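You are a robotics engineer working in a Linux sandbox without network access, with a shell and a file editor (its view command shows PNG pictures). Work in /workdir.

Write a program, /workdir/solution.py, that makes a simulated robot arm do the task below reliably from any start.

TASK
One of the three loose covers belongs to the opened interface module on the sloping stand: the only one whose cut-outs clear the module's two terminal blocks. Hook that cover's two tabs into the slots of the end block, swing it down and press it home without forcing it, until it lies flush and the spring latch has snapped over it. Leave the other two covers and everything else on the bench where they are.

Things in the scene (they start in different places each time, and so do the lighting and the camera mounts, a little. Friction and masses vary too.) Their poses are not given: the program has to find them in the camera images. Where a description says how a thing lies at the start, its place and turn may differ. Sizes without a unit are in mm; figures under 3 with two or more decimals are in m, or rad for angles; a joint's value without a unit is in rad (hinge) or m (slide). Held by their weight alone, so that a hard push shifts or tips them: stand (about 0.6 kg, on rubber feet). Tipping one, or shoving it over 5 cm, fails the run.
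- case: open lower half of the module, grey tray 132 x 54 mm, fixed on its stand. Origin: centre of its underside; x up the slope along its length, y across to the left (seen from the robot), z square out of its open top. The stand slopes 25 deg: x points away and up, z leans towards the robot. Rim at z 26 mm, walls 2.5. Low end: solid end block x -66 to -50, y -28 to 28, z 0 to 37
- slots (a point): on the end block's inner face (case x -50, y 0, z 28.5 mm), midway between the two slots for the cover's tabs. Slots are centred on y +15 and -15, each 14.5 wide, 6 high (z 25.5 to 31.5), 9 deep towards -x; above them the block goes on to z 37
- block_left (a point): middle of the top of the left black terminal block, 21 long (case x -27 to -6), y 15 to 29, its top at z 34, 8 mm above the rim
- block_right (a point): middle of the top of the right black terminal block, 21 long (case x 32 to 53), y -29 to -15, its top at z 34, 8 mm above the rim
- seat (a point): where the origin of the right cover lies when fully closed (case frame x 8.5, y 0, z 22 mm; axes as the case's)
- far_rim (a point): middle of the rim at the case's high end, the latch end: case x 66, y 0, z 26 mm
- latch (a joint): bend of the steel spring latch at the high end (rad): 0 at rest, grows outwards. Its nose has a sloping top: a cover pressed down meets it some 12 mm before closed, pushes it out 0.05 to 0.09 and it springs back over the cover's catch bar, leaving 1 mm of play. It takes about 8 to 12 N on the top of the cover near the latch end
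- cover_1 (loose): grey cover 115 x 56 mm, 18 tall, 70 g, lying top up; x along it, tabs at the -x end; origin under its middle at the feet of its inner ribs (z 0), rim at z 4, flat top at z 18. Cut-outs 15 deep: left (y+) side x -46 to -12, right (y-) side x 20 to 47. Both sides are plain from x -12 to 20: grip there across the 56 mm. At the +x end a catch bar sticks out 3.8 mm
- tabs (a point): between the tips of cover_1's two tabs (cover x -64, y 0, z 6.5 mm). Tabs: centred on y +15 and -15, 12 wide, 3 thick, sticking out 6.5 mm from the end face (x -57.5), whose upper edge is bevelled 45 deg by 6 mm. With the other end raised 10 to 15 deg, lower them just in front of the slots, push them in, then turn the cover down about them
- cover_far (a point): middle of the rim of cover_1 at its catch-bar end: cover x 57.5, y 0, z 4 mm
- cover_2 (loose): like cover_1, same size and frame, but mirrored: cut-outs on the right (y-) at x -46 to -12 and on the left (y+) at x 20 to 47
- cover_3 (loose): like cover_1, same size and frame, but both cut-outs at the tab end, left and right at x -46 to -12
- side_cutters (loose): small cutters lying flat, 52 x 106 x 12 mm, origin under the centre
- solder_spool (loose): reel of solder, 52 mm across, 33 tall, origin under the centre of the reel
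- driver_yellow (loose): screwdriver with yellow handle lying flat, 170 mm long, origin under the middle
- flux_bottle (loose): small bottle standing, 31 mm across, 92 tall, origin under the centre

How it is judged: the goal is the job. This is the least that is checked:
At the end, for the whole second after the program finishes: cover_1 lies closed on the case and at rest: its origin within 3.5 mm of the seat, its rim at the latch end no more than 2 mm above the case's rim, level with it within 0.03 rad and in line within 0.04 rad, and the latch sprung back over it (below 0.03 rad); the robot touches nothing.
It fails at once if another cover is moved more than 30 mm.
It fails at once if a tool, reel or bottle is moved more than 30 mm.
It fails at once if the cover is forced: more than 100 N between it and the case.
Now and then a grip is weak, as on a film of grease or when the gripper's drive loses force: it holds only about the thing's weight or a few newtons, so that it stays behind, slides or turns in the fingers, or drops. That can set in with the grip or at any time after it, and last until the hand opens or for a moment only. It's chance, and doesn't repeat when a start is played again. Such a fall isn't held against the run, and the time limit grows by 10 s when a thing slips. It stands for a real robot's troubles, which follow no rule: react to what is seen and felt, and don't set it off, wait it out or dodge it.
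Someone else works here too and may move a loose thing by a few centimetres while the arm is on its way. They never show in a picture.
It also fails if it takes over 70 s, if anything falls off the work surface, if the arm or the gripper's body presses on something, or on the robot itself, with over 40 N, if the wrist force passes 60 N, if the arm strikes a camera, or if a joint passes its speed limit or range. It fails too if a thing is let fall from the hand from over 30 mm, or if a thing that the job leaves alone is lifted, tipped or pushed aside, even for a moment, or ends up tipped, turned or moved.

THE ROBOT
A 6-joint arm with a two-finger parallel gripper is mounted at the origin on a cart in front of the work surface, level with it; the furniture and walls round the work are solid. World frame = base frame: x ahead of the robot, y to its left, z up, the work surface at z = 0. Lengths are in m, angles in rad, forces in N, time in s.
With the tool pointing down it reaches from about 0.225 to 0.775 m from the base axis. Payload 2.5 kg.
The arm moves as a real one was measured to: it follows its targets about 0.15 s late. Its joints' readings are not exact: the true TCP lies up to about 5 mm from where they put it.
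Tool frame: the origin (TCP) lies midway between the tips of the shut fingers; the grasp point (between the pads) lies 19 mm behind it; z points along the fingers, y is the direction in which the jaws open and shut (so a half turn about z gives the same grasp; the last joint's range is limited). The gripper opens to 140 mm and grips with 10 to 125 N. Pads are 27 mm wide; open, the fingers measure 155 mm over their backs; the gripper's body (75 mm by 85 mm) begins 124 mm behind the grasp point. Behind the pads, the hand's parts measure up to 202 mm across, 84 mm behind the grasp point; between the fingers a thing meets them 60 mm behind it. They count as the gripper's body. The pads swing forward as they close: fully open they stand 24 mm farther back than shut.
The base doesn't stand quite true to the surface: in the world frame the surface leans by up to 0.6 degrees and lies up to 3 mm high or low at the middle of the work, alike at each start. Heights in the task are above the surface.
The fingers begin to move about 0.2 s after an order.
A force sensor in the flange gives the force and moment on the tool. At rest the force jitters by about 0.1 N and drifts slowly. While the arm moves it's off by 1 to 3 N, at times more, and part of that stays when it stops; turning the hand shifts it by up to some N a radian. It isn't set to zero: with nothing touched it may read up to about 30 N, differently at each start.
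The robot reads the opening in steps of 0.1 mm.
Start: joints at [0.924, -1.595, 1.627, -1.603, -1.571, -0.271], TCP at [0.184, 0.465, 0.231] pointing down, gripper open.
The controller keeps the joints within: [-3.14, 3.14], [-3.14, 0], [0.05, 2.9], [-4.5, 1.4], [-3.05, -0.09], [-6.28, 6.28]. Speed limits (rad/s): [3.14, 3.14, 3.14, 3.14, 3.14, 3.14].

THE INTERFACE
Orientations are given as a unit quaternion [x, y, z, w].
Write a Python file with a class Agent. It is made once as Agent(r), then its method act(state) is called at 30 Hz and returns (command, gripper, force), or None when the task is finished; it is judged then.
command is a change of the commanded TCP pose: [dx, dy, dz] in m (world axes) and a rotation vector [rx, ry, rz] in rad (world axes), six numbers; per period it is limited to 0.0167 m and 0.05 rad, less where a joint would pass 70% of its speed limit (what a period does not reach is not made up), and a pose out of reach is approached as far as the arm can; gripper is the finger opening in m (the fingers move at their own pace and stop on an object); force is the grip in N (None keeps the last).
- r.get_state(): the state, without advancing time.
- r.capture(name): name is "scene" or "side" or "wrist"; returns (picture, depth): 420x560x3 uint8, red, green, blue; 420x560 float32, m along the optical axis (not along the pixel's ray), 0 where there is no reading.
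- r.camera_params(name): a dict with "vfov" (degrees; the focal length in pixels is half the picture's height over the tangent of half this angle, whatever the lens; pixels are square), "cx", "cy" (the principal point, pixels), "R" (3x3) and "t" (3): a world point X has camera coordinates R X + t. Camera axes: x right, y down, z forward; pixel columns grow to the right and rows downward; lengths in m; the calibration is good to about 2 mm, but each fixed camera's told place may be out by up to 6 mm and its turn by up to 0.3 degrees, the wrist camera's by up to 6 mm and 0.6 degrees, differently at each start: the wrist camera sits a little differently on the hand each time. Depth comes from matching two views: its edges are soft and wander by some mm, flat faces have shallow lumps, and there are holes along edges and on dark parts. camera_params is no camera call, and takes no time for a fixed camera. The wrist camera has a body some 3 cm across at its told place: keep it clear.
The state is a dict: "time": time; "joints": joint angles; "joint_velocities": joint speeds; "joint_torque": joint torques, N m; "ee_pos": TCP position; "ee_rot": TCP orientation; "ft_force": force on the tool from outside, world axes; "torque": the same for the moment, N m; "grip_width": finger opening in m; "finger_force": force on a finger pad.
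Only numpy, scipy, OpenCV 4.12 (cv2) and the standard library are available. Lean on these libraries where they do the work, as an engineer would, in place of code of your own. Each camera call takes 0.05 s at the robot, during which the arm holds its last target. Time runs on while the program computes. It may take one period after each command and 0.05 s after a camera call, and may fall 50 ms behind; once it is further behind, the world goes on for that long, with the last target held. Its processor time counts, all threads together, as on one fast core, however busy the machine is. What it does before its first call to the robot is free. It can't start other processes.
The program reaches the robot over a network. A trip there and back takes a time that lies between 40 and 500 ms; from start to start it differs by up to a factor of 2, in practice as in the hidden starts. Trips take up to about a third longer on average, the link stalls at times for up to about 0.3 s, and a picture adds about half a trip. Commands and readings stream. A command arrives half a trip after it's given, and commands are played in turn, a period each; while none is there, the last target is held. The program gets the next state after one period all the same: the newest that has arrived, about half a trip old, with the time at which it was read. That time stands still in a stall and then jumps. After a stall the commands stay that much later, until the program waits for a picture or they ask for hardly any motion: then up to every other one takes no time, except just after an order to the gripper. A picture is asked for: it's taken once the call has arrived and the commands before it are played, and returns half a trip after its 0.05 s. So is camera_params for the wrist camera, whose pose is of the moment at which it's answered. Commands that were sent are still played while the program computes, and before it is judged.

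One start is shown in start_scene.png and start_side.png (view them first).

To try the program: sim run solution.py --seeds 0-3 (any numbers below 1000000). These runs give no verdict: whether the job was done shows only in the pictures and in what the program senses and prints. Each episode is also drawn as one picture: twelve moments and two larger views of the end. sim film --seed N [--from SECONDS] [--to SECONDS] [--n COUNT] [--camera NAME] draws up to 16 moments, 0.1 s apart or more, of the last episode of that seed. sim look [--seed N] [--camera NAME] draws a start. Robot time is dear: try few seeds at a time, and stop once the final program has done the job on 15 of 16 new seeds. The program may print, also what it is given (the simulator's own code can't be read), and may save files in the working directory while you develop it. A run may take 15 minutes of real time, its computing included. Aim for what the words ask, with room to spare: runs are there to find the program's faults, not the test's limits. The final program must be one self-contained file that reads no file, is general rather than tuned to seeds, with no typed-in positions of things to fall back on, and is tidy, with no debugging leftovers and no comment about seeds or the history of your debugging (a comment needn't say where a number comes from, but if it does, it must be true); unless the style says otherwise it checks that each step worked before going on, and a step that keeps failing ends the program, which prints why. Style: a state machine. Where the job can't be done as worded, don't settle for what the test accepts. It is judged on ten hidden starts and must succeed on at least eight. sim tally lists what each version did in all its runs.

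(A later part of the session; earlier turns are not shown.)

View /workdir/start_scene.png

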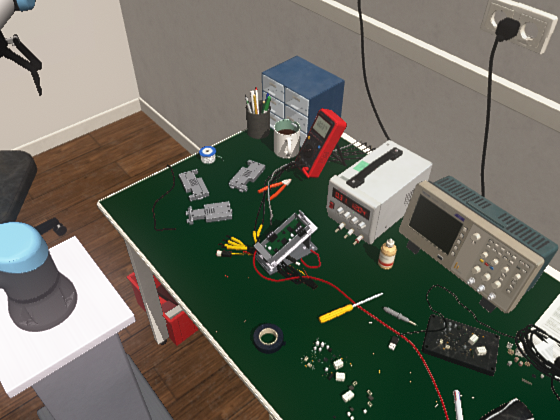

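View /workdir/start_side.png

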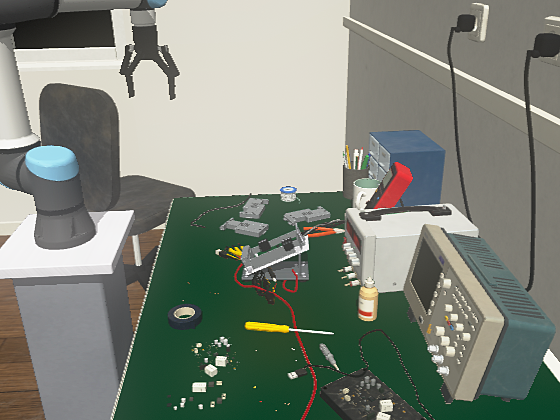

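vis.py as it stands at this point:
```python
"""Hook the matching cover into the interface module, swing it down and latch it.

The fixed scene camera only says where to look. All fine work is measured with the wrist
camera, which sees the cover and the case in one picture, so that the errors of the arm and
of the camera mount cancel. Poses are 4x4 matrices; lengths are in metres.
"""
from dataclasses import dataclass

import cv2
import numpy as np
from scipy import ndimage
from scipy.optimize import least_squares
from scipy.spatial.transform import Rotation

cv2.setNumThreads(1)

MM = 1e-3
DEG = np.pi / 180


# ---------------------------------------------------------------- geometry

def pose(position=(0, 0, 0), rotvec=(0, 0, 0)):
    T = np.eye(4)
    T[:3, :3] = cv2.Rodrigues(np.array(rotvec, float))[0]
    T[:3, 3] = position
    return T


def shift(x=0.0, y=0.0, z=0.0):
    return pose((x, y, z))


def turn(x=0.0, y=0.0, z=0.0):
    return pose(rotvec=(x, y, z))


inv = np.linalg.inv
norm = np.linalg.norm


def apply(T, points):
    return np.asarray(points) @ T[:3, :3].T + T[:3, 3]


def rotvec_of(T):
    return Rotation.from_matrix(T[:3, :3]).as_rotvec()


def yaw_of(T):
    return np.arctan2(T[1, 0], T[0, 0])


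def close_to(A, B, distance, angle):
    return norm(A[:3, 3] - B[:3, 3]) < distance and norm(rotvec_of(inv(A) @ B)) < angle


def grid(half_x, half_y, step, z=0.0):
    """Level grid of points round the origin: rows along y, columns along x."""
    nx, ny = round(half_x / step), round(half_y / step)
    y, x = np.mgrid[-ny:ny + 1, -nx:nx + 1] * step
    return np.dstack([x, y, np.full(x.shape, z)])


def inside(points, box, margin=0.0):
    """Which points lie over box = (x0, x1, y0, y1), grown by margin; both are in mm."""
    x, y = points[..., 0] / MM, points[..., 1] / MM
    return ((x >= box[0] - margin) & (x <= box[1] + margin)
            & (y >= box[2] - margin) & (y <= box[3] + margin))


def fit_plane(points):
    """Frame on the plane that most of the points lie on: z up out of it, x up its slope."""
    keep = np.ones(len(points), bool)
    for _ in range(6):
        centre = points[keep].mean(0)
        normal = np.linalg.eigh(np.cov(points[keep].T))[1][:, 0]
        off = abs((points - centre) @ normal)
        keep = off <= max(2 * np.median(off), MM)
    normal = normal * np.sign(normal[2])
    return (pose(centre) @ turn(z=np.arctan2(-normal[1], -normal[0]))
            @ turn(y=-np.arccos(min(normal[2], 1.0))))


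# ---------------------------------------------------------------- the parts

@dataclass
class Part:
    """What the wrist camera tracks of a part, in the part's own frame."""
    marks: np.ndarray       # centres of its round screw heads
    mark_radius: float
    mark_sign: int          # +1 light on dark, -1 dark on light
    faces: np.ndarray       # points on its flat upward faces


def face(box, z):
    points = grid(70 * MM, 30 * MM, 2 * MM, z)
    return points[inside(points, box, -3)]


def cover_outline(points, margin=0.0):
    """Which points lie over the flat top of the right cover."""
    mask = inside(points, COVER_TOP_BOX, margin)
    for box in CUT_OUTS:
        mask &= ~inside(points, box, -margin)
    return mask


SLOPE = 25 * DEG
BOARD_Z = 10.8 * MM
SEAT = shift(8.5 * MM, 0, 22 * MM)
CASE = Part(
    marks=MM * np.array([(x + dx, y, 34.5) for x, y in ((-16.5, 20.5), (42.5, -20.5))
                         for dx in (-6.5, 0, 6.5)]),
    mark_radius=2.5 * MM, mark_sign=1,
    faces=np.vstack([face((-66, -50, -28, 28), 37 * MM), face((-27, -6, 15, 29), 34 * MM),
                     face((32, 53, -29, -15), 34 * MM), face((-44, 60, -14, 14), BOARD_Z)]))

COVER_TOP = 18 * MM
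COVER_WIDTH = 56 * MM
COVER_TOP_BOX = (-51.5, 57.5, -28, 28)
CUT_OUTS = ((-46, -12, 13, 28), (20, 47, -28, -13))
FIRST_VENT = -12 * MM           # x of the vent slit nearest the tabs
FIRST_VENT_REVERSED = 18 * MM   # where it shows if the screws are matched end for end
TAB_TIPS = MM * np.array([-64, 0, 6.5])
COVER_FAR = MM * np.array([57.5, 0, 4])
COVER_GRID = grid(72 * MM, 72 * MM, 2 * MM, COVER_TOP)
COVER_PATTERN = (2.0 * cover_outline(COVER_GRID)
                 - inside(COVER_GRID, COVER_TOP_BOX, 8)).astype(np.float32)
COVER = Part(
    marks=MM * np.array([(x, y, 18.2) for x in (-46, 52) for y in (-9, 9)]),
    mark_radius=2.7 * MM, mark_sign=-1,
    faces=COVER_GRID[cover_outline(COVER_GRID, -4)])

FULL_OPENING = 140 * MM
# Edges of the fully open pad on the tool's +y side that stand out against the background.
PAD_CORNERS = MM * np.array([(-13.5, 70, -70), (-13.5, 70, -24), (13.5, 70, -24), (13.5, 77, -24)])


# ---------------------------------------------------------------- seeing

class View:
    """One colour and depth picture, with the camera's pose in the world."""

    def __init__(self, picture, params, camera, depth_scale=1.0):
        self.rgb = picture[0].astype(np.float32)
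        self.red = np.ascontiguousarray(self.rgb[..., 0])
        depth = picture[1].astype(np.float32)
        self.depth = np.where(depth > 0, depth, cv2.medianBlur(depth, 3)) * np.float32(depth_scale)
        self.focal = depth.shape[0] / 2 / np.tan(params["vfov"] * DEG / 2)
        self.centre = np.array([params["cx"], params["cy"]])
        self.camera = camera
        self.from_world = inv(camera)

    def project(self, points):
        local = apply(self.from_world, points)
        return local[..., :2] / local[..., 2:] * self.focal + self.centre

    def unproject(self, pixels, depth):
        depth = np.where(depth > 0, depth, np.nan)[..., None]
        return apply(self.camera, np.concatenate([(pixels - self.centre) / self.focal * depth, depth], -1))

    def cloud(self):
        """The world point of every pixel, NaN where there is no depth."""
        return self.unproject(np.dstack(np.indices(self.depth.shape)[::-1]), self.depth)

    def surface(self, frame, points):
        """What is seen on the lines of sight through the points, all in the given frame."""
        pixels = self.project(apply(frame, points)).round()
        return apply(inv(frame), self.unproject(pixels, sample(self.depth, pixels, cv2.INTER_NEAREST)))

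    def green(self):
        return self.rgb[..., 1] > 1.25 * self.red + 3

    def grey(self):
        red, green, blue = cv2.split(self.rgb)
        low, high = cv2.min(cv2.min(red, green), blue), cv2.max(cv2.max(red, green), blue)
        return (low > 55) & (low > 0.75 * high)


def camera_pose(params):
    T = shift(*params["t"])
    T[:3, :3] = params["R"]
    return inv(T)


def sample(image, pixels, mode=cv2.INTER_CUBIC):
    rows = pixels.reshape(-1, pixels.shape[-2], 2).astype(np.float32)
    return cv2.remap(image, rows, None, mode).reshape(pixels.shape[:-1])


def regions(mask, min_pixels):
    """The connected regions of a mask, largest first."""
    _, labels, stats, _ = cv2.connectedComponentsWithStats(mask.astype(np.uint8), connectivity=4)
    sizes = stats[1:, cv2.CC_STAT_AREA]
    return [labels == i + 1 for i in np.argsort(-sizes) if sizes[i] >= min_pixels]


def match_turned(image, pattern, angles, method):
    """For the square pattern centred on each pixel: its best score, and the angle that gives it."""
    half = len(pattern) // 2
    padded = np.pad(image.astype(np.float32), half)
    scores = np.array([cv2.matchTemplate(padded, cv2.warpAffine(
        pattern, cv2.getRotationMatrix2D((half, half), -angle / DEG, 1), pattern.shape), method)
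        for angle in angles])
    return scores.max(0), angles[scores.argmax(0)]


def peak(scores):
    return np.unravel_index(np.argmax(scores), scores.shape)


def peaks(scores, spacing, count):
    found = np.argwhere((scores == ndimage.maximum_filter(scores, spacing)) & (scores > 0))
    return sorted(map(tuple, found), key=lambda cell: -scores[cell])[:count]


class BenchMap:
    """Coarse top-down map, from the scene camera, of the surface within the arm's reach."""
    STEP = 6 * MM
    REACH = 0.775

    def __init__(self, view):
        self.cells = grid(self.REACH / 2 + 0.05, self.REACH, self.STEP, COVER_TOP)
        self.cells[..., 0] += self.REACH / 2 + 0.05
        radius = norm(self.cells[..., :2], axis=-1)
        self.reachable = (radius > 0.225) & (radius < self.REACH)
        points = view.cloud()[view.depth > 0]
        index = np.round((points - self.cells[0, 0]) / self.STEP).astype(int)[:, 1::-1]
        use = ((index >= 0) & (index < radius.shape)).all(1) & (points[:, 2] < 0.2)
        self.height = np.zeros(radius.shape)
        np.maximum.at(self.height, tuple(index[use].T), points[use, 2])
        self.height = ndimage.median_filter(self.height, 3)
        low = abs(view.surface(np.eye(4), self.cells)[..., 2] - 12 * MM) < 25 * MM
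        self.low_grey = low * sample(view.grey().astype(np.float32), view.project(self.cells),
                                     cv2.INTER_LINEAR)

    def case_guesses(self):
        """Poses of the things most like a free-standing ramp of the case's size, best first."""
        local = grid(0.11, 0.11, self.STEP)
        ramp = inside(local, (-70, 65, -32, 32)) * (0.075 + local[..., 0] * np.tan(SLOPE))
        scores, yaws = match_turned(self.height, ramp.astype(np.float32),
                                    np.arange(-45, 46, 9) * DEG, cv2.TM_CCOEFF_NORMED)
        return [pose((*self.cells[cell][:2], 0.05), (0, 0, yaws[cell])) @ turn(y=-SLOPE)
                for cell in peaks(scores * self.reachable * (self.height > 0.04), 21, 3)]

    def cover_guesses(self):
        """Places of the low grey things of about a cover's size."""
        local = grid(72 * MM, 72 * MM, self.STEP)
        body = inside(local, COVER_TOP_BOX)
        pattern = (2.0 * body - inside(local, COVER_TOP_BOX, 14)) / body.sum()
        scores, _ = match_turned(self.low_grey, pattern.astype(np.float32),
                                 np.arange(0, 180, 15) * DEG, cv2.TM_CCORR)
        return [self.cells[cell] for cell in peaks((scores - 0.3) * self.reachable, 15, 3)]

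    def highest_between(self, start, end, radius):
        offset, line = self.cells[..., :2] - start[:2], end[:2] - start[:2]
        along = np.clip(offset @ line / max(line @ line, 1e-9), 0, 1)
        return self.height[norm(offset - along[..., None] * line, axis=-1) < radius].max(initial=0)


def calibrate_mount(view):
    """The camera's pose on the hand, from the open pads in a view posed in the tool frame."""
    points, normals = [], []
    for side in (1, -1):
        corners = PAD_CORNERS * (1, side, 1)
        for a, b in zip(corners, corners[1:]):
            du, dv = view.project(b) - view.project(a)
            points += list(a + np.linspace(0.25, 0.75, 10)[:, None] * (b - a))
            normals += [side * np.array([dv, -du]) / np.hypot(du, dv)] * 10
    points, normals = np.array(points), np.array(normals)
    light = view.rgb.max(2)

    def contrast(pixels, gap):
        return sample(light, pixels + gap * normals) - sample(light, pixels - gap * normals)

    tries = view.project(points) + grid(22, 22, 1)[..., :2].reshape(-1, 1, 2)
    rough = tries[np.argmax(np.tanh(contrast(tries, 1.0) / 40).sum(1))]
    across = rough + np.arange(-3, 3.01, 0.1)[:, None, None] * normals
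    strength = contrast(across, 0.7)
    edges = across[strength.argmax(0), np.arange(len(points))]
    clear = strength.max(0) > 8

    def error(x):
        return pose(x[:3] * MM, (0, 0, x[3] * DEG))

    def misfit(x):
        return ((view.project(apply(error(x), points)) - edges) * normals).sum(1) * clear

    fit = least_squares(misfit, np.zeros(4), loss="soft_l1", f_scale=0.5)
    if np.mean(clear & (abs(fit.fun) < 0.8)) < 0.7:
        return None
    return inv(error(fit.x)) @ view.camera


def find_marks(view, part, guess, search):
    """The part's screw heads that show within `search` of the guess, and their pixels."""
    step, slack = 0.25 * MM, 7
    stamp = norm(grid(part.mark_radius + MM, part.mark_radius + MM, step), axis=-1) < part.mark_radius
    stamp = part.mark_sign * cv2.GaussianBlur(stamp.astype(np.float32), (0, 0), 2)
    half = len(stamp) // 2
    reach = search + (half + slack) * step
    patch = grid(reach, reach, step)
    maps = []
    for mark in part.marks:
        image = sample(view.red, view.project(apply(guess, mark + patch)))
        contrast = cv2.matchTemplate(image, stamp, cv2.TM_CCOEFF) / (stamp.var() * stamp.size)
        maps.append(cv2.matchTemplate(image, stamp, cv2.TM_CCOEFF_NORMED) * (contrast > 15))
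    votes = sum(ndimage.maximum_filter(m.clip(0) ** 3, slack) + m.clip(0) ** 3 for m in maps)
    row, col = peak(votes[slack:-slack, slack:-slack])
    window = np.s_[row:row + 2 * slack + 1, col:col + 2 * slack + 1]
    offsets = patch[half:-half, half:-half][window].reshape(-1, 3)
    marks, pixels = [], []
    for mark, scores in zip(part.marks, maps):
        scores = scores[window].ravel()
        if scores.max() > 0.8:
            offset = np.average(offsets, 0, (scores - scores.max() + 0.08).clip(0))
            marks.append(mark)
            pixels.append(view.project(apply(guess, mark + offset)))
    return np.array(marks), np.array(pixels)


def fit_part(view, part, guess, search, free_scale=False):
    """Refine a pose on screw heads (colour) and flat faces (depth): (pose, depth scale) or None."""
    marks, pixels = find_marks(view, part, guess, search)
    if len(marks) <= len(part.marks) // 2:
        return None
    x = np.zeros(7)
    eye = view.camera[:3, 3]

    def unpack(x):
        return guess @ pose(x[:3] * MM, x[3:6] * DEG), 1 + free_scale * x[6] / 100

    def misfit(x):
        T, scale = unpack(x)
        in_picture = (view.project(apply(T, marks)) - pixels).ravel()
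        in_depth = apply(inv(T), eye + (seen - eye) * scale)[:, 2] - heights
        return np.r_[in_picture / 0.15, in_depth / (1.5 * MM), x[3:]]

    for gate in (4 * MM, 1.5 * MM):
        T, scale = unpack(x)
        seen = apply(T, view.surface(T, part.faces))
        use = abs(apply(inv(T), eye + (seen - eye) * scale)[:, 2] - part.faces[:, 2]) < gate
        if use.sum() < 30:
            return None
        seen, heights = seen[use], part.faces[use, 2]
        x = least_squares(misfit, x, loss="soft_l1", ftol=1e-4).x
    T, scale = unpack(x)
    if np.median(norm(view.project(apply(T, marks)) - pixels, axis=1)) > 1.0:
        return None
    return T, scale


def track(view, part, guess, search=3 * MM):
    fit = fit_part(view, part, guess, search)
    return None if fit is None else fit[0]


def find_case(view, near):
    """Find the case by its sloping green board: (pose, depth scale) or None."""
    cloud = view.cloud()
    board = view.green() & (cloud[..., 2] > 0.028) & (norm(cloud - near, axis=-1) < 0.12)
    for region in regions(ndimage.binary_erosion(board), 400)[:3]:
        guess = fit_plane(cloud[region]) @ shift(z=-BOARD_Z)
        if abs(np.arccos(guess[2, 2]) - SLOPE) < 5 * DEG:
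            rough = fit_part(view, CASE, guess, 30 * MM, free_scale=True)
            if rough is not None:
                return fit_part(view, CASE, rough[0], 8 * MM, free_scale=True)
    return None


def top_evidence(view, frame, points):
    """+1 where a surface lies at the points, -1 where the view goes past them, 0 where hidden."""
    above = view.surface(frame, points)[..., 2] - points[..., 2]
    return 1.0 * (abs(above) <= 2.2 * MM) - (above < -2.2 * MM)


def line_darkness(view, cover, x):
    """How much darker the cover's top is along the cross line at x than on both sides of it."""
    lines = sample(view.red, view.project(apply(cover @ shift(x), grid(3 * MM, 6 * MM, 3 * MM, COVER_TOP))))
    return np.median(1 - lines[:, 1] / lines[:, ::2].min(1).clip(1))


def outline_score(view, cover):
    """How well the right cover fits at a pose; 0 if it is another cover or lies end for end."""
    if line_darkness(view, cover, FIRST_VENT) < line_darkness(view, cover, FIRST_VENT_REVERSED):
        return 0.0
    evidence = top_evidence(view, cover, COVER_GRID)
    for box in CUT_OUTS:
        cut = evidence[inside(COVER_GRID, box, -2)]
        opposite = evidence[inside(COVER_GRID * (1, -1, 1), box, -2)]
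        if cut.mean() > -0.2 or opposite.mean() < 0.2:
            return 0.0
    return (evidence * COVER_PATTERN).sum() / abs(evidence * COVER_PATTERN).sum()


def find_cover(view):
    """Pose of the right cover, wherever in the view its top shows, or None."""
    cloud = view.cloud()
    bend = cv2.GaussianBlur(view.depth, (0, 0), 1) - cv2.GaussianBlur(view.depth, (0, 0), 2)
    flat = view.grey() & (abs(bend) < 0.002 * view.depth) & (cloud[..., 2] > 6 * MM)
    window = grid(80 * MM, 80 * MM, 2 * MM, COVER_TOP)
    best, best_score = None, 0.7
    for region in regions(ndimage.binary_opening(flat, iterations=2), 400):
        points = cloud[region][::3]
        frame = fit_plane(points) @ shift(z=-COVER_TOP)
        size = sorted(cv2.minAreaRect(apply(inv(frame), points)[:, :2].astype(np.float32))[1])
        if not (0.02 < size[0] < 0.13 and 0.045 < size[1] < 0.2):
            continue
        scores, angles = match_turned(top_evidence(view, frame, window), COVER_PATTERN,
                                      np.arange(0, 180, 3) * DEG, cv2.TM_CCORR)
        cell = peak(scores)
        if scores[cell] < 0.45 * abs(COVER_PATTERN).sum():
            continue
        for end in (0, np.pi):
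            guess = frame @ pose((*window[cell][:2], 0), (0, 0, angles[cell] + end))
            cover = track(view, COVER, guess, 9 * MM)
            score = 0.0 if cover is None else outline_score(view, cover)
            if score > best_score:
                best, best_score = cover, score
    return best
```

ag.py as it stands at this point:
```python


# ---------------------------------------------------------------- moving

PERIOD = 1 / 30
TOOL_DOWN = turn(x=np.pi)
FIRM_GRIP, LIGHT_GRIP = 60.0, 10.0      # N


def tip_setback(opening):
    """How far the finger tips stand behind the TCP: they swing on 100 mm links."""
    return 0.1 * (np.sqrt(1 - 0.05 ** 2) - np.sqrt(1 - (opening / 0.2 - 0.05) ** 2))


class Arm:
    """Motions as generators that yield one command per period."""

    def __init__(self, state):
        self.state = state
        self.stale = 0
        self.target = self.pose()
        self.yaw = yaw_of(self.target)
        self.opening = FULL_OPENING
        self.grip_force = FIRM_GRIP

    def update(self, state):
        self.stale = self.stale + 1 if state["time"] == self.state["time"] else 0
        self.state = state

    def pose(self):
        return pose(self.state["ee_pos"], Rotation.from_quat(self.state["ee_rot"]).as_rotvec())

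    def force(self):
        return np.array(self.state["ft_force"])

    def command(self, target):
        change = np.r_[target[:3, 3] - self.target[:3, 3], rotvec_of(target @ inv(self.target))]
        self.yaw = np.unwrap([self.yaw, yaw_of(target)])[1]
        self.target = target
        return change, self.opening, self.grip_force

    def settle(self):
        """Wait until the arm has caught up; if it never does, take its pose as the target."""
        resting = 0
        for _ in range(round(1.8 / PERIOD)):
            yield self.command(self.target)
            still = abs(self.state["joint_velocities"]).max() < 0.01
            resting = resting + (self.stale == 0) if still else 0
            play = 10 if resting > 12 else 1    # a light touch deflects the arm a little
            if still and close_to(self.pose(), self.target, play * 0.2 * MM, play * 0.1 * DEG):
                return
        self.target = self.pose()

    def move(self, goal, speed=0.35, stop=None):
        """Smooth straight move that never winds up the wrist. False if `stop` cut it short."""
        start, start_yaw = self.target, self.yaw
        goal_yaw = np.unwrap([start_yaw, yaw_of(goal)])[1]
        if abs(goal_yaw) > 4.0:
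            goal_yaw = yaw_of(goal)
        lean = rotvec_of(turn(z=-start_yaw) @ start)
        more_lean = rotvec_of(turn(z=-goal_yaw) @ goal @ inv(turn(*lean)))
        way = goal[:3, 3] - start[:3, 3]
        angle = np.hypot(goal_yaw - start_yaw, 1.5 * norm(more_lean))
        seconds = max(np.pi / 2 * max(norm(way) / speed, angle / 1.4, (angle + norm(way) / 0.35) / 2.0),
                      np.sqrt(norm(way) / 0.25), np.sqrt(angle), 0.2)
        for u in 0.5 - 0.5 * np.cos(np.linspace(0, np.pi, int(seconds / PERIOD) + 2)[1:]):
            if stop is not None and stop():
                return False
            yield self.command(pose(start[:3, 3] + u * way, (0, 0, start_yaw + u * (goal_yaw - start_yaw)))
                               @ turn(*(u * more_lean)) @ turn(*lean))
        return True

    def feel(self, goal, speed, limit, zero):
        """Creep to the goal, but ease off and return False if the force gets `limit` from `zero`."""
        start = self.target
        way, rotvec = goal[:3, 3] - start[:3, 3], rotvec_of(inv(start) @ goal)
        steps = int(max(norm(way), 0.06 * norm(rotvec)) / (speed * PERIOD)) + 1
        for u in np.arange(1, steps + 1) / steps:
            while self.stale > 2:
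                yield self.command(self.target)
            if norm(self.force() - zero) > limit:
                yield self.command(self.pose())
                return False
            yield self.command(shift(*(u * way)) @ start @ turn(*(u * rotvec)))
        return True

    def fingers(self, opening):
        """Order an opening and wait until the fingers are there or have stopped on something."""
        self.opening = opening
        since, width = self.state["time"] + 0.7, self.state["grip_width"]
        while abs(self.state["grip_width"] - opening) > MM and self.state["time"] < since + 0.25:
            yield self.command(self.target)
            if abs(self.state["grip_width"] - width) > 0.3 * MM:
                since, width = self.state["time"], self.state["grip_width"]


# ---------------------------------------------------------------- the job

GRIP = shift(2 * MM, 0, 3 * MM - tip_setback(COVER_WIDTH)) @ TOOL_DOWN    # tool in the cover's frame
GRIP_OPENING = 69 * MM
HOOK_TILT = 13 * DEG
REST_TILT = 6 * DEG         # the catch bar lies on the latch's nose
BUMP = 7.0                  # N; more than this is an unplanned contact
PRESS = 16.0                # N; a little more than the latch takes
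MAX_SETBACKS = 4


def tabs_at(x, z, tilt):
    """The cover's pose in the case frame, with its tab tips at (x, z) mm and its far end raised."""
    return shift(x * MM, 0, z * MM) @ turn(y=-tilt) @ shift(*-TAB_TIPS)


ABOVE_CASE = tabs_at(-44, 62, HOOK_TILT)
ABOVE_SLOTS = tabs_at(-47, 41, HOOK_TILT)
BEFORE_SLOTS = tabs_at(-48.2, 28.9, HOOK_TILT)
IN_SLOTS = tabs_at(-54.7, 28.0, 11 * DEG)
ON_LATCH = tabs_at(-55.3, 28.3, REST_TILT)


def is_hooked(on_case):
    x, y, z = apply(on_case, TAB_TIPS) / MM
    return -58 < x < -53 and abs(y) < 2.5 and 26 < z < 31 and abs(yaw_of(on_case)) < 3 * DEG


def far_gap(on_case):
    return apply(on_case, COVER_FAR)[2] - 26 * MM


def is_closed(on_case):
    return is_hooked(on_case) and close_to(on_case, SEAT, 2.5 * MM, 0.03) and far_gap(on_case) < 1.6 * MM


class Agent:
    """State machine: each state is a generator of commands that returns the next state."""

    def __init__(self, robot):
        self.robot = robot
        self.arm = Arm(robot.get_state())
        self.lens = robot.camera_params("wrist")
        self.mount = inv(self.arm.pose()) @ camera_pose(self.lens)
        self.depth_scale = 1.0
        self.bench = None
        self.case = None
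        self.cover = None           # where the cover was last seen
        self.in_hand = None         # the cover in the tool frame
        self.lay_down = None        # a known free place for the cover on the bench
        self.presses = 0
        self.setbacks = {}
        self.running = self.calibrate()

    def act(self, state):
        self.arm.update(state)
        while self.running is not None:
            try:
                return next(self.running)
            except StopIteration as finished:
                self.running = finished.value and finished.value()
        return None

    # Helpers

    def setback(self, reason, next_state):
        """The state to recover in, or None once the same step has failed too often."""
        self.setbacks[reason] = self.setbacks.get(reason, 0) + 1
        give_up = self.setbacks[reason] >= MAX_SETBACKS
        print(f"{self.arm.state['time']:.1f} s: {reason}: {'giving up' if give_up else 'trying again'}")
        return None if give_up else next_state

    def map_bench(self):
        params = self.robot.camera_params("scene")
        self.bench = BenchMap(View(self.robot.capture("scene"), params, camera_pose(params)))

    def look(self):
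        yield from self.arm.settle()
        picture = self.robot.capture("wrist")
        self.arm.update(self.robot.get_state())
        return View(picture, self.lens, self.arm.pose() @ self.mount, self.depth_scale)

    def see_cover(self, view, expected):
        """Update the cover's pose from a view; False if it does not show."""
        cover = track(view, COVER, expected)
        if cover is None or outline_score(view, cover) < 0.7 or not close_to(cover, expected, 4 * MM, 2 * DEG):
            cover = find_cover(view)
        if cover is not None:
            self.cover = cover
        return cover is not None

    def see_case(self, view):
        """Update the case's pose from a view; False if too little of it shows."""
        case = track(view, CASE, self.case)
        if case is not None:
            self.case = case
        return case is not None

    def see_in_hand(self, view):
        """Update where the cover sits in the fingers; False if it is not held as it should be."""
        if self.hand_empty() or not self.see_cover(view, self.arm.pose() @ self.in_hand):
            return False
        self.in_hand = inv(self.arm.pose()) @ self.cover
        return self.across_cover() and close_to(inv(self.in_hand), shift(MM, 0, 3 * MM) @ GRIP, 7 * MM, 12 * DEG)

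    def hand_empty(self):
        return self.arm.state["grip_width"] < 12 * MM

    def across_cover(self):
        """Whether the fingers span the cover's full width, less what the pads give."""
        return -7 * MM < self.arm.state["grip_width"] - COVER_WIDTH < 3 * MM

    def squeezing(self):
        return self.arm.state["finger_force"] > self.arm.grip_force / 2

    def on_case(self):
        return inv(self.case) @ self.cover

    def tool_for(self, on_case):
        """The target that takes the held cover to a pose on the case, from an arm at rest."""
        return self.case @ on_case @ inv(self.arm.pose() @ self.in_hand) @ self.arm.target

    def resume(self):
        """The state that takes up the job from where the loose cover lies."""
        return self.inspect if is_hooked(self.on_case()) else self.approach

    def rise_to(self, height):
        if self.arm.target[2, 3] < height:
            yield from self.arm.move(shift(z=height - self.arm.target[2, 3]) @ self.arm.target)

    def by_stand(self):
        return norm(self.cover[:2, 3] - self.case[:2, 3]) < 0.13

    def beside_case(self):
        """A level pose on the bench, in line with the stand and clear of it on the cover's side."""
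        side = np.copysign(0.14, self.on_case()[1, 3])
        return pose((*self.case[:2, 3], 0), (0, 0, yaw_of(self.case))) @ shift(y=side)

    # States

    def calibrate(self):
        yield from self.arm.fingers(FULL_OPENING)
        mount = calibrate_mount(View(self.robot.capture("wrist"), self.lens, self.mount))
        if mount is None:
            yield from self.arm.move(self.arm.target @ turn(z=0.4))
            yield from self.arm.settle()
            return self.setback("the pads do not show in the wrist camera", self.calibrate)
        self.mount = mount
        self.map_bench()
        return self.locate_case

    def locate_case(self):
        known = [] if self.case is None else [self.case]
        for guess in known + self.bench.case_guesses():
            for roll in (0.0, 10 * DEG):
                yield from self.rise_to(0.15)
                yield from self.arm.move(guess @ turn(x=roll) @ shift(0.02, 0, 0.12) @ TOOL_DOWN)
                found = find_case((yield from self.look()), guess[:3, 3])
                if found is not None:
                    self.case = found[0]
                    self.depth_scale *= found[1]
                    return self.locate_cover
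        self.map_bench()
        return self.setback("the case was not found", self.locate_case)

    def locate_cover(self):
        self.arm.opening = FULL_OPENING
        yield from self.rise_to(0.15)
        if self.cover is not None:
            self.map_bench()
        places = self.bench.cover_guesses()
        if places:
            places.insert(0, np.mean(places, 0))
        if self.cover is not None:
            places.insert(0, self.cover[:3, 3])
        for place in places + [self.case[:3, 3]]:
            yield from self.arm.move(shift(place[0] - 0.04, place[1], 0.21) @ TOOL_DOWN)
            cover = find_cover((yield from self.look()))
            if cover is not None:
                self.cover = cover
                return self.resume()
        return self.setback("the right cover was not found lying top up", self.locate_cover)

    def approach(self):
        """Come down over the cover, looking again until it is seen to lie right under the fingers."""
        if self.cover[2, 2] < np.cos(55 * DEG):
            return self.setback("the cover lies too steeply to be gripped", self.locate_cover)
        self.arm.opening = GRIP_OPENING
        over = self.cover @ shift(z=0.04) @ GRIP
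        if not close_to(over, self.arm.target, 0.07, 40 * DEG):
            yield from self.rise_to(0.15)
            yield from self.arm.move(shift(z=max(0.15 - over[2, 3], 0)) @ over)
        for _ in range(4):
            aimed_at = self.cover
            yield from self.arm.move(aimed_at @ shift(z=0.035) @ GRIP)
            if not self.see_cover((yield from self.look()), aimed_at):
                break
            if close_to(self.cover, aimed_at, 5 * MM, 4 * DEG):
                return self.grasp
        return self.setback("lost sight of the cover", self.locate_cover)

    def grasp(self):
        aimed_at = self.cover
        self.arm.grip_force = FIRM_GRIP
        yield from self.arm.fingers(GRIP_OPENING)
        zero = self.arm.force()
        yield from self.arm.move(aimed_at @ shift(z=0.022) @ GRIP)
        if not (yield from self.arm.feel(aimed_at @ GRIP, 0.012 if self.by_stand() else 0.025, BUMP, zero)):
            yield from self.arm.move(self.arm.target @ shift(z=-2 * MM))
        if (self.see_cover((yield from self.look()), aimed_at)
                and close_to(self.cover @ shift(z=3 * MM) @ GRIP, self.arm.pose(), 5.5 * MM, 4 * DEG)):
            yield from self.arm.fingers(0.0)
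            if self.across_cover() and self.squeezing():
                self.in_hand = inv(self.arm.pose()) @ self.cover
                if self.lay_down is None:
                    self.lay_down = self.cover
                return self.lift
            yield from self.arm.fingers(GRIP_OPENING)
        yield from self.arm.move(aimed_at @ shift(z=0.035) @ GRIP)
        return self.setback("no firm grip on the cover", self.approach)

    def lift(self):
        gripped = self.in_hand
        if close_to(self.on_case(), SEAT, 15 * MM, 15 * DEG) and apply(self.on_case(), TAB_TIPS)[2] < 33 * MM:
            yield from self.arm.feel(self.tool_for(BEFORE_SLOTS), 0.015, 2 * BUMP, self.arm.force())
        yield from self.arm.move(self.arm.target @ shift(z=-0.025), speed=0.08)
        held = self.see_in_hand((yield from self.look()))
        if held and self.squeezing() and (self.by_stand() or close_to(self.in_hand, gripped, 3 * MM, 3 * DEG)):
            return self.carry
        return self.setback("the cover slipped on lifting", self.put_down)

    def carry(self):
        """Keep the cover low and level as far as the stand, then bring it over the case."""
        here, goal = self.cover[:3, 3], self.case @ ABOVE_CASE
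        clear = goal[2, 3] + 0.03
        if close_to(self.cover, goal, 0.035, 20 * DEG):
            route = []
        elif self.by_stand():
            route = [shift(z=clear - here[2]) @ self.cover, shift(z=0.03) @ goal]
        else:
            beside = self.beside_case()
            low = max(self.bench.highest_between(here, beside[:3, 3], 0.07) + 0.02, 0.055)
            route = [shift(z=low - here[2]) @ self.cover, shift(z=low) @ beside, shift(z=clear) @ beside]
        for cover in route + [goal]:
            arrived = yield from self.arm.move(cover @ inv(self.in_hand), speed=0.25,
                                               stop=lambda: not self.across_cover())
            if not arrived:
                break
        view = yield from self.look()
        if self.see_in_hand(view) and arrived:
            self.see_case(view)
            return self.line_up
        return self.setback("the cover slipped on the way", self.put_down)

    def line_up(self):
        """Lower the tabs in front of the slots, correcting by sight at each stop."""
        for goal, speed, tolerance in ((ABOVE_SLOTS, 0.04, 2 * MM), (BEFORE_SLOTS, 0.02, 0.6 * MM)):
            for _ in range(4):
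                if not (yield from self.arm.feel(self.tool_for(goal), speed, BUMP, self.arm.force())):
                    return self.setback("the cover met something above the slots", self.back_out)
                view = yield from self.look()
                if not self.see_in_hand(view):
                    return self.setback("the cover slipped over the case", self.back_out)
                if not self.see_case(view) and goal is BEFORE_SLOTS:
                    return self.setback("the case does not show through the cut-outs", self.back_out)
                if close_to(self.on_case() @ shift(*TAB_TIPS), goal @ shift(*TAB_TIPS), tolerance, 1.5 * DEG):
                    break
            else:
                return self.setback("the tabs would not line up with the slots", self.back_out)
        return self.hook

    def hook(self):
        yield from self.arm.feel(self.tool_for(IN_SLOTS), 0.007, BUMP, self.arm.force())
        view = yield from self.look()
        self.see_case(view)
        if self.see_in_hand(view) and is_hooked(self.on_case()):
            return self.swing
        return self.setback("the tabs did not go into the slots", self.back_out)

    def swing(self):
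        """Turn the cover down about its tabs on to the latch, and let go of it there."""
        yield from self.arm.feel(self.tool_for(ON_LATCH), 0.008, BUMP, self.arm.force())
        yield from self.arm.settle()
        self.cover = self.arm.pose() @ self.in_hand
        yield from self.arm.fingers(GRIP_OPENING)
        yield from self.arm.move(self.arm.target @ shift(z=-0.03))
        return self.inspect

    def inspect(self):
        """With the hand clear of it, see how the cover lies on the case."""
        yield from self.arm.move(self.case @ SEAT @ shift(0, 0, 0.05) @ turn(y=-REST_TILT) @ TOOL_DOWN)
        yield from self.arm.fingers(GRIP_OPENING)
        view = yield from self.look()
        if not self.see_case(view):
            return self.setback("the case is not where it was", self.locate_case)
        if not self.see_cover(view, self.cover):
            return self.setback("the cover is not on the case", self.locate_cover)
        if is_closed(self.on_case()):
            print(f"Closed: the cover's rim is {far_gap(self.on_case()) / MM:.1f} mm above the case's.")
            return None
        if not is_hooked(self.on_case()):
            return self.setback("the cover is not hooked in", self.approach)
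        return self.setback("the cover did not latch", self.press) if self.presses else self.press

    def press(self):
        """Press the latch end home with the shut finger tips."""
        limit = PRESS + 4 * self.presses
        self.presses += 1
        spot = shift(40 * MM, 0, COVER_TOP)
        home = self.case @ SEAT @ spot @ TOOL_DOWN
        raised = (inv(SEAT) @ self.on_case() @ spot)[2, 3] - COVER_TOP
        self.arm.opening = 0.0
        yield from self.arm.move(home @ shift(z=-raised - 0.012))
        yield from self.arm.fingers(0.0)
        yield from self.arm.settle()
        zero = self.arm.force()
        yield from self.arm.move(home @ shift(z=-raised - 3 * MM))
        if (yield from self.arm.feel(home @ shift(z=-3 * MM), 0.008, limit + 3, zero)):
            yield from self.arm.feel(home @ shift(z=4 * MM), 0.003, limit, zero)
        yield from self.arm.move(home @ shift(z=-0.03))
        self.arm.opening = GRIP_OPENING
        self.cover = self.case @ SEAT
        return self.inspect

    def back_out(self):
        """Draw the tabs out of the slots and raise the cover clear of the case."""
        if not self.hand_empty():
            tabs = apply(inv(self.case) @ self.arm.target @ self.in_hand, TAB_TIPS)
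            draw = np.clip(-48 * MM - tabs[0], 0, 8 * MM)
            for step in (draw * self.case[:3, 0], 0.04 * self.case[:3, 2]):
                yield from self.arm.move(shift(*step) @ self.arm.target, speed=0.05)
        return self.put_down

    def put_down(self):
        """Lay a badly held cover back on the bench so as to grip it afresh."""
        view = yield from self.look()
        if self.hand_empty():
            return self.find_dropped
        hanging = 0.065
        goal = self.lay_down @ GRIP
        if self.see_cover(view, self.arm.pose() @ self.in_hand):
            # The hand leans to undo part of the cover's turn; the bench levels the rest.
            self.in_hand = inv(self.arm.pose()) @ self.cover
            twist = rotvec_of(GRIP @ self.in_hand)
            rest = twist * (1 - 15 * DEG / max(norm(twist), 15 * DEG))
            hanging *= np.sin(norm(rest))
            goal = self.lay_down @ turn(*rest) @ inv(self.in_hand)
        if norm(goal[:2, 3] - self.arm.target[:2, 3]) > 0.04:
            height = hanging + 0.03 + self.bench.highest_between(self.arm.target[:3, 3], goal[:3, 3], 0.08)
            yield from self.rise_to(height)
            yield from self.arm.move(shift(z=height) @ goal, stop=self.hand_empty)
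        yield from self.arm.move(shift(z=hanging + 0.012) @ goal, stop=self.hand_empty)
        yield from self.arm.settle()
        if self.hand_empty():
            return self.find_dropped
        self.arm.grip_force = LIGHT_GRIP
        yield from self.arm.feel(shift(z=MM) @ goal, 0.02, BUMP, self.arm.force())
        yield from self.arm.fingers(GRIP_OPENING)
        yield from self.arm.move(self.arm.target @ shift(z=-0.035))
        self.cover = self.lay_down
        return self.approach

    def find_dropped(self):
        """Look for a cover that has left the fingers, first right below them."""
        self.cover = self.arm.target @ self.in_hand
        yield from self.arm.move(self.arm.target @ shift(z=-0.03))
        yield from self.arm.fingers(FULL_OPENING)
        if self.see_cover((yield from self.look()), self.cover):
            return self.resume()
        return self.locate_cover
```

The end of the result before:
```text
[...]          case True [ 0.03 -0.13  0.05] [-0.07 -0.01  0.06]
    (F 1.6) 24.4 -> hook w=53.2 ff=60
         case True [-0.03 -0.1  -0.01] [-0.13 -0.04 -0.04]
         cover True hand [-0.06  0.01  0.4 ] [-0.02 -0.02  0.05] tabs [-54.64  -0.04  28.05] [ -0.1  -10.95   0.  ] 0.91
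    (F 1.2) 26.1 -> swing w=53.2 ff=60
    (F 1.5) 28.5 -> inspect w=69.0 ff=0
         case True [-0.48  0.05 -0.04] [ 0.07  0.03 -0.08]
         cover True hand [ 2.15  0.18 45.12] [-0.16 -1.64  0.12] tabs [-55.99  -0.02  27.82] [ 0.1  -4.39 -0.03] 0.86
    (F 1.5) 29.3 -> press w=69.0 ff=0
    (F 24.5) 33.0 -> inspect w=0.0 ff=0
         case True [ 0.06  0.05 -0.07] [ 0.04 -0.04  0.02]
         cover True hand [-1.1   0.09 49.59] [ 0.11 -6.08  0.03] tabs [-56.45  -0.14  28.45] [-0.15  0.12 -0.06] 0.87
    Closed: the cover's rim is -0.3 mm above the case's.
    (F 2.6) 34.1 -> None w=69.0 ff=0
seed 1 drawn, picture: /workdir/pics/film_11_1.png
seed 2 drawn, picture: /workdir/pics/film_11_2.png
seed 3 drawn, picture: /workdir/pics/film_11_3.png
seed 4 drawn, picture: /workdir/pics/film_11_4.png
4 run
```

```bash
cd /workdir; cat > t3.py <<'E'
from vis import *
import pickle,glob,time,vis,sys
np.set_printoptions(precision=2,suppress=True,linewidth=160)
ims=[]
om=vis.find_marks
def fm(v,p,g,s):
    r=om(v,p,g,s)
    for q in v.project(apply(g,p.marks)): cv2.circle(ims[-1],tuple(q.round().astype(int)),2,(0,0,255))
    print('    marks',len(r[0]),g[:3,3]*1000,round(yaw_of(g)/DEG));return r
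vis.find_marks=fm
o=vis.outline_score
def os_(v,c): s=o(v,c);print('      score',s);return s
vis.outline_score=os_
for tag,idx in(('0.196',(2,3,4)),('2.205',(1,2,3,4,5,6))):
    log,views,lens,_=pickle.load(open('d/r_%s.pkl'%tag,'rb'))
    for i in idx:
        w=views[i];ims.append(w[1][...,::-1].copy());print(tag,i)
        print('  ->',find_cover(View((w[1],w[2]),lens,w[3])) is not None)
cv2.imwrite('t.png',np.vstack([np.hstack(ims[i:i+3]) for i in range(0,9,3)]))
E
python3 t3.py
```

View /workdir/t.png

```text
0.196 2
    marks 2 [604.31  65.1   -1.58] 23
    marks 2 [604.31  65.1   -1.58] -157
  -> False
0.196 3
    marks 2 [602.26  65.38  -2.38] 19
    marks 2 [602.26  65.38  -2.38] -161
    marks 1 [435.9  112.97  -2.56] -79
    marks 1 [435.9  112.97  -2.56] 101
    marks 2 [480.3  -53.    -1.31] 14
    marks 2 [480.3  -53.    -1.31] -166
    marks 0 [ 533.03 -205.62   -5.37] -31
    marks 0 [ 533.03 -205.62   -5.37] 149
  -> False
0.196 4
    marks 2 [603.29  64.32  -3.13] 18
    marks 2 [603.29  64.32  -3.13] -162
    marks 2 [480.49 -53.91  -1.87] 13
    marks 2 [480.49 -53.91  -1.87] -167
    marks 1 [434.84 113.26  -3.35] -80
    marks 1 [434.84 113.26  -3.35] 100
  -> False
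2.205 1
    marks 1 [632.34 -34.46  -1.69] -45
    marks 1 [632.34 -34.46  -1.69] 135
    marks 2 [545.39 116.68  -1.37] 29
    marks 2 [545.39 116.68  -1.37] -151
    marks 2 [412.69  -4.34  -0.8 ] -123
    marks 2 [412.69  -4.34  -0.8 ] 57
    marks 0 [ 430.8  -237.77   62.44] 2
    marks 0 [ 430.8  -237.77   62.44] -178
  -> False
2.205 2
    marks 2 [547.34 117.87  -2.44] -152
    marks 2 [547.34 117.87  -2.44] 28
    marks 2 [412.73  -6.49  -2.19] -123
    marks 2 [412.73  -6.49  -2.19] 57
    marks 0 [ 437.56 -236.25   63.93] 1
    marks 0 [ 437.56 -236.25   63.93] -179
  -> False
2.205 3
    marks 1 [634.24 -33.01  -1.76] -45
    marks 1 [634.24 -33.01  -1.76] 135
    marks 2 [550.07 119.15  -1.56] -152
    marks 2 [550.07 119.15  -1.56] 28
    marks 4 [409.38 -10.82  -0.92] 60
      score 0.0
    marks 4 [409.38 -10.82  -0.92] -120
      score 0.0
  -> False
2.205 4
    marks 0 [ 713.34 -237.86   99.5 ] 6
    marks 0 [ 713.34 -237.86   99.5 ] -174
    marks 1 [634.24 -35.55  -0.53] -48
    marks 1 [634.24 -35.55  -0.53] 132
    marks 2 [413.36  -5.91   0.44] -121
    marks 2 [413.36  -5.91   0.44] 59
    marks 2 [545.69 116.25   0.07] 28
    marks 2 [545.69 116.25   0.07] -152
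  -> False
2.205 5
    marks 2 [411.9   -4.65  -0.08] -122
    marks 2 [411.9   -4.65  -0.08] 58
  -> False
2.205 6
    marks 1 [633.84 -33.96  -1.64] -48
    marks 1 [633.84 -33.96  -1.64] 132
    marks 3 [549.84 119.85  -1.3 ] -151
      score 0.0
    marks 3 [549.84 119.85  -1.3 ] 29
      score 0.8523372651813019
    marks 4 [409.29  -9.84  -0.78] 60
      score 0.0
    marks 4 [409.29  -9.84  -0.78] -120
      score 0.0
    marks 0 [ 431.38 -237.14   61.97] 2
    marks 0 [ 431.38 -237.14   61.97] -178
  -> True
```

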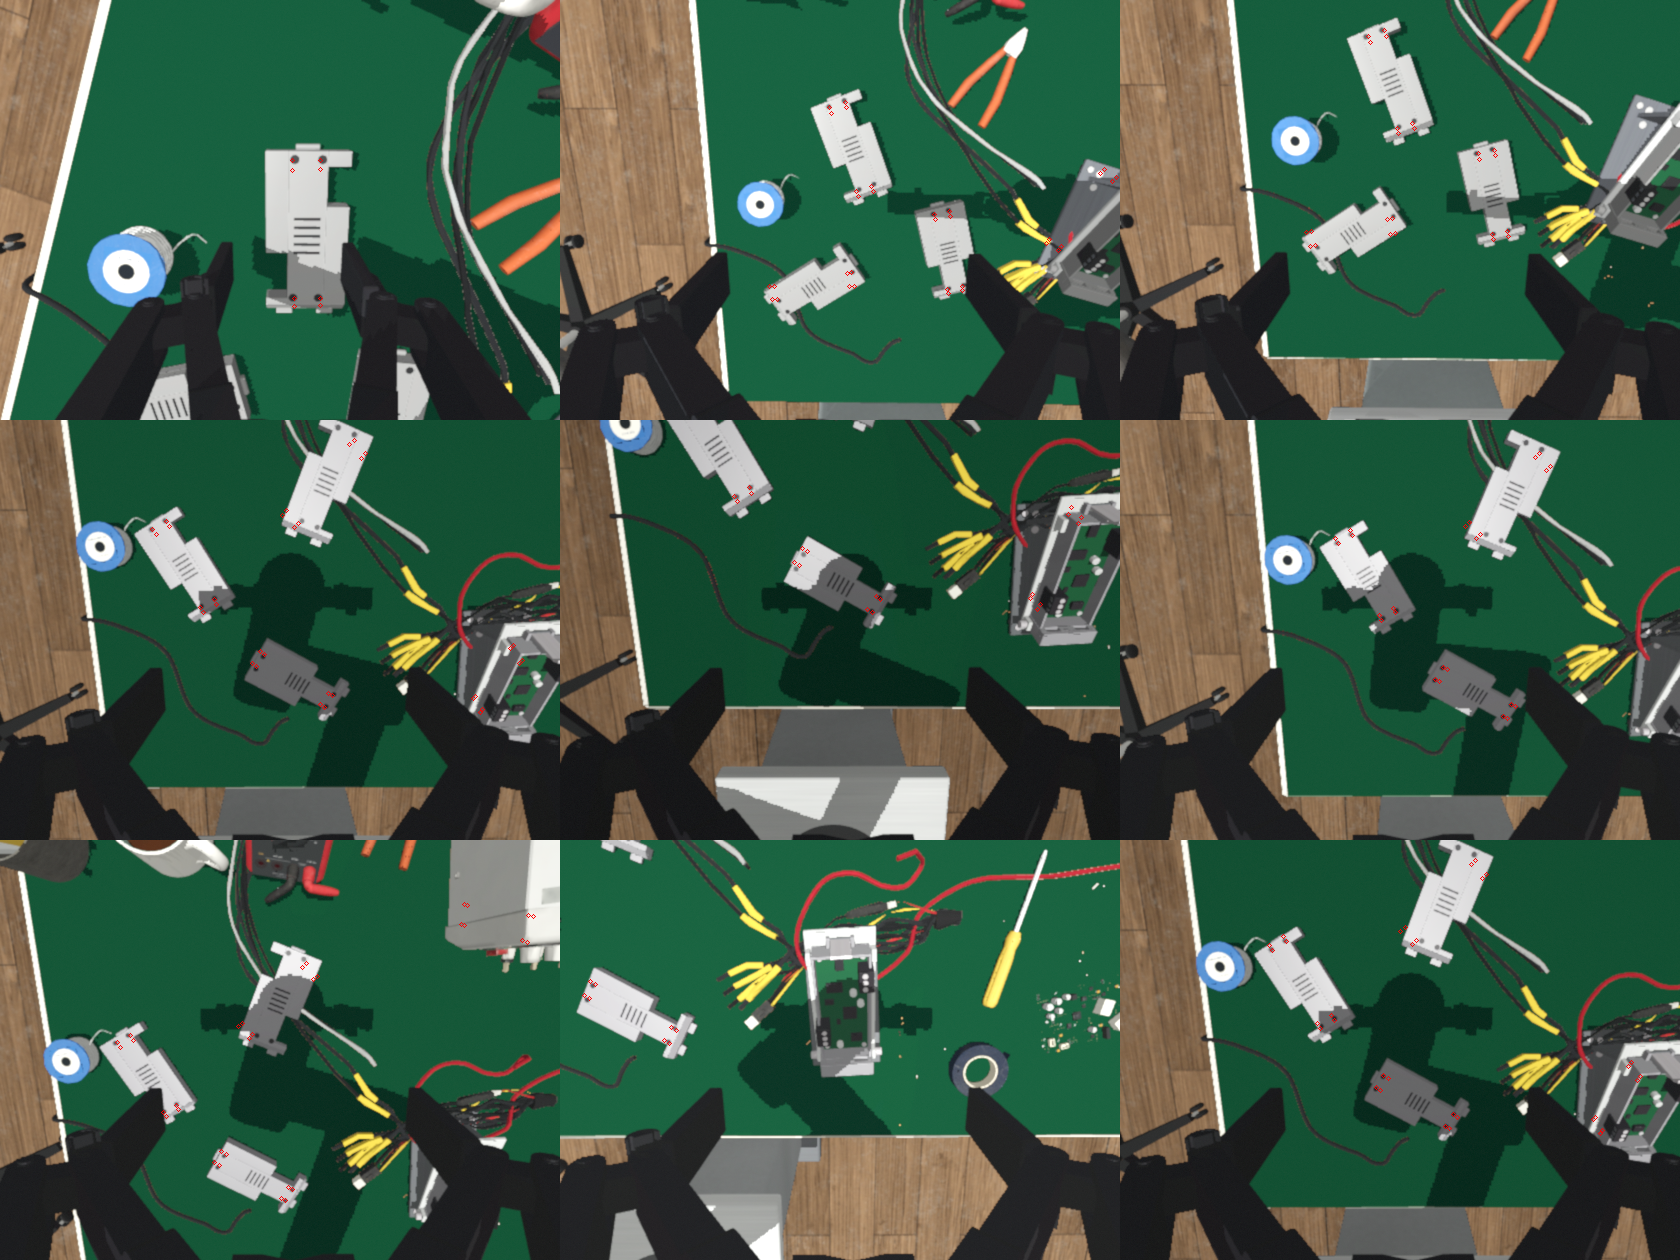

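```bash
cd /workdir; cat > ed.py <<'E'
def rep(s,a,b):
    assert s.count(a)==1,a
    return s.replace(a,b)
def between(s,a,b,new):
    i=s.index(a);j=s.index(b,i) if b else len(s)
    return s[:i]+new+s[j:]
E
python3 - <<'E'
from ed import *
s=open('vis.py').read()
s=between(s,"def find_marks(","def fit_part(",'''def find_marks(view, part, guess, search):
    """The part's screw heads that show within `search` of the guess, and their pixels."""
    step, slack = 0.25 * MM, 5
    stamp = norm(grid(part.mark_radius + MM, part.mark_radius + MM, step), axis=-1) < part.mark_radius
    stamp = cv2.GaussianBlur(stamp.astype(np.float32), (0, 0), 2)
    half, span = len(stamp) // 2, round(search / step)
    # How far each mark moves, in rows and columns, for each small turn that is tried.
    arms = part.marks - part.marks.mean(0)
    swings = np.array([np.round((apply(turn(z=angle), arms) - arms)[:, 1::-1] / step)
                       for angle in np.linspace(-1, 1, 13) * min(search / 0.08, 6 * DEG)], int)
    border = abs(swings).max() + slack
    patch = grid(*[(span + border + half) * step] * 2, step)
    maps = []
    for mark in part.marks:
        image = sample(view.red, view.project(apply(guess, mark + patch)))
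        image = cv2.morphologyEx(np.sqrt(image.clip(0)), part.mark_filter, np.ones(stamp.shape))
        contrast = cv2.matchTemplate(image, stamp, cv2.TM_CCOEFF) / (stamp.var() * stamp.size)
        maps.append(cv2.matchTemplate(image, stamp, cv2.TM_CCOEFF_NORMED) * (contrast > 0.8))
    votes = np.array([sum(m[r:r + 2 * span + 1, c:c + 2 * span + 1] ** 2
                          for m, (r, c) in zip(maps, swing + border)) for swing in swings])
    best, *cell = peak(votes)
    marks, pixels = [], []
    for mark, scores, (r, c) in zip(part.marks, maps, swings[best] + border + cell):
        window = np.s_[r - slack:r + slack + 1, c - slack:c + slack + 1]
        scores, offsets = scores[window].ravel(), patch[half:, half:][window].reshape(-1, 3)
        if scores.max() > 0.75:
            offset = np.average(offsets, 0, (scores - scores.max() + 0.08).clip(0))
            marks.append(mark)
            pixels.append(view.project(apply(guess, mark + offset)))
    return np.array(marks), np.array(pixels)


''')
s=rep(s,"    mark_sign: int          # +1 light on dark, -1 dark on light","    mark_filter: int        # the morphological filter that brings them out")
s=rep(s,"mark_sign=1","mark_filter=cv2.MORPH_TOPHAT");s=rep(s,"mark_sign=-1","mark_filter=cv2.MORPH_BLACKHAT")
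s=rep(s,'''            guess = frame @ pose((*window[cell][:2], 0), (0, 0, angles[cell] + end))
            cover = track(view, COVER, guess, 9 * MM)''','''            cover = track(view, COVER, guess @ middle @ turn(z=end) @ inv(middle), 8 * MM)''')
s=rep(s,"        for end in (0, np.pi):","        guess = frame @ pose((*window[cell][:2], 0), (0, 0, angles[cell]))\n        for end in (0, np.pi):")
s=rep(s,"    best, best_score = None, 0.7","    middle = shift(*COVER.marks.mean(0))\n    best, best_score = None, 0.7")
open('vis.py','w').write(s)
s=open('ag.py').read()
s=rep(s,"GRIP_OPENING = 69","GRIP_OPENING = 65")
open('ag.py','w').write(s)
E
cat > t4.py <<'E'
from vis import *
import pickle,glob,time,vis,sys
np.set_printoptions(precision=2,suppress=True,linewidth=160)
for f in sorted(glob.glob('d/r_*.pkl')):
    log,views,lens,_=pickle.load(open(f,'rb'));o=[];T=[]
    for i,w in enumerate(views):
        v=View((w[1],w[2]),lens,w[3]);nx=views[min(i+1,len(views)-1)]
        if w[0]=='locate_case':
            r=find_case(v,nx[4][:3,3]);o.append('CASE %s'%(r and '%.2f'%(norm((inv(r[0])@nx[4])[:3,3])/MM)));continue
        t=time.time();c=find_cover(v);T.append(time.time()-t)
        s=w[0][:4]+(':NONE' if c is None else ':%d/%.2f'%(len(find_marks(v,COVER,c,.003)[0]),outline_score(v,c)))
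        if w[0] in('carry','line_up','hook','inspect'): s+='/c%d'%len(find_marks(v,CASE,nx[4],.003)[0])
        o.append(s)
    print(f[4:9],*o,'%.2f'%np.mean(T))
for f in sorted(glob.glob('d/q_*.pkl')):
    d=pickle.load(open(f,'rb'));b=BenchMap(View(d['scene'][0],d['scene'][1],camera_pose(d['scene'][1])))
    print([(lambda r:r and round(r[1],4))(find_case(View(d[k][0],d[k][1],camera_pose(d[k][1])),b.case_guesses()[0][:3,3])) for k in d if 'case' in k])
E
python3 t4.py
```

```text
0.196 CASE 0.44 loca:4/0.84 appr:4/0.90 loca:4/0.85 loca:4/0.85 loca:NONE loca:4/0.83 appr:4/0.88 gras:4/0.88 lift:4/0.89 carr:4/0.91/c6 line:4/0.90/c6 line:4/0.90/c6 hook:4/0.90/c5 insp:4/0.87/c6 insp:4/0.84/c6 0.14
0.537 CASE 0.02 loca:4/0.83 appr:4/0.88 gras:4/0.90 lift:4/0.90 carr:4/0.90/c6 line:4/0.92/c6 line:4/0.91/c6 hook:4/0.90/c5 insp:4/0.87/c6 insp:4/0.86/c6 0.15
2.205 CASE 0.06 loca:4/0.86 loca:NONE loca:4/0.85 loca:NONE loca:NONE loca:4/0.86 appr:4/0.90 gras:4/0.89 lift:4/0.89 carr:4/0.91/c6 line:4/0.92/c6 line:4/0.91/c6 hook:4/0.89/c5 insp:4/0.87/c6 insp:4/0.83/c6 0.16
2.561 CASE 0.02 loca:4/0.84 appr:4/0.89 gras:4/0.88 lift:4/0.90 carr:4/0.91/c6 line:4/0.91/c6 line:4/0.92/c6 hook:4/0.91/c5 insp:4/0.87/c6 insp:4/0.85/c6 0.14
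5.741 CASE 0.02 loca:4/0.89 appr:4/0.89 gras:4/0.87 lift:4/0.89 carr:4/0.89/c6 line:4/0.91/c6 line:4/0.91/c6 hook:4/0.90/c5 insp:4/0.86/c6 insp:4/0.86/c6 0.11
[np.float64(0.9939), np.float64(0.9947), np.float64(0.9942), np.float64(0.9975), np.float64(0.995), np.float64(0.9933)]
[np.float64(1.0027), np.float64(1.0016), np.float64(1.0038), np.float64(1.0018), np.float64(1.0062), np.float64(1.0016)]
```

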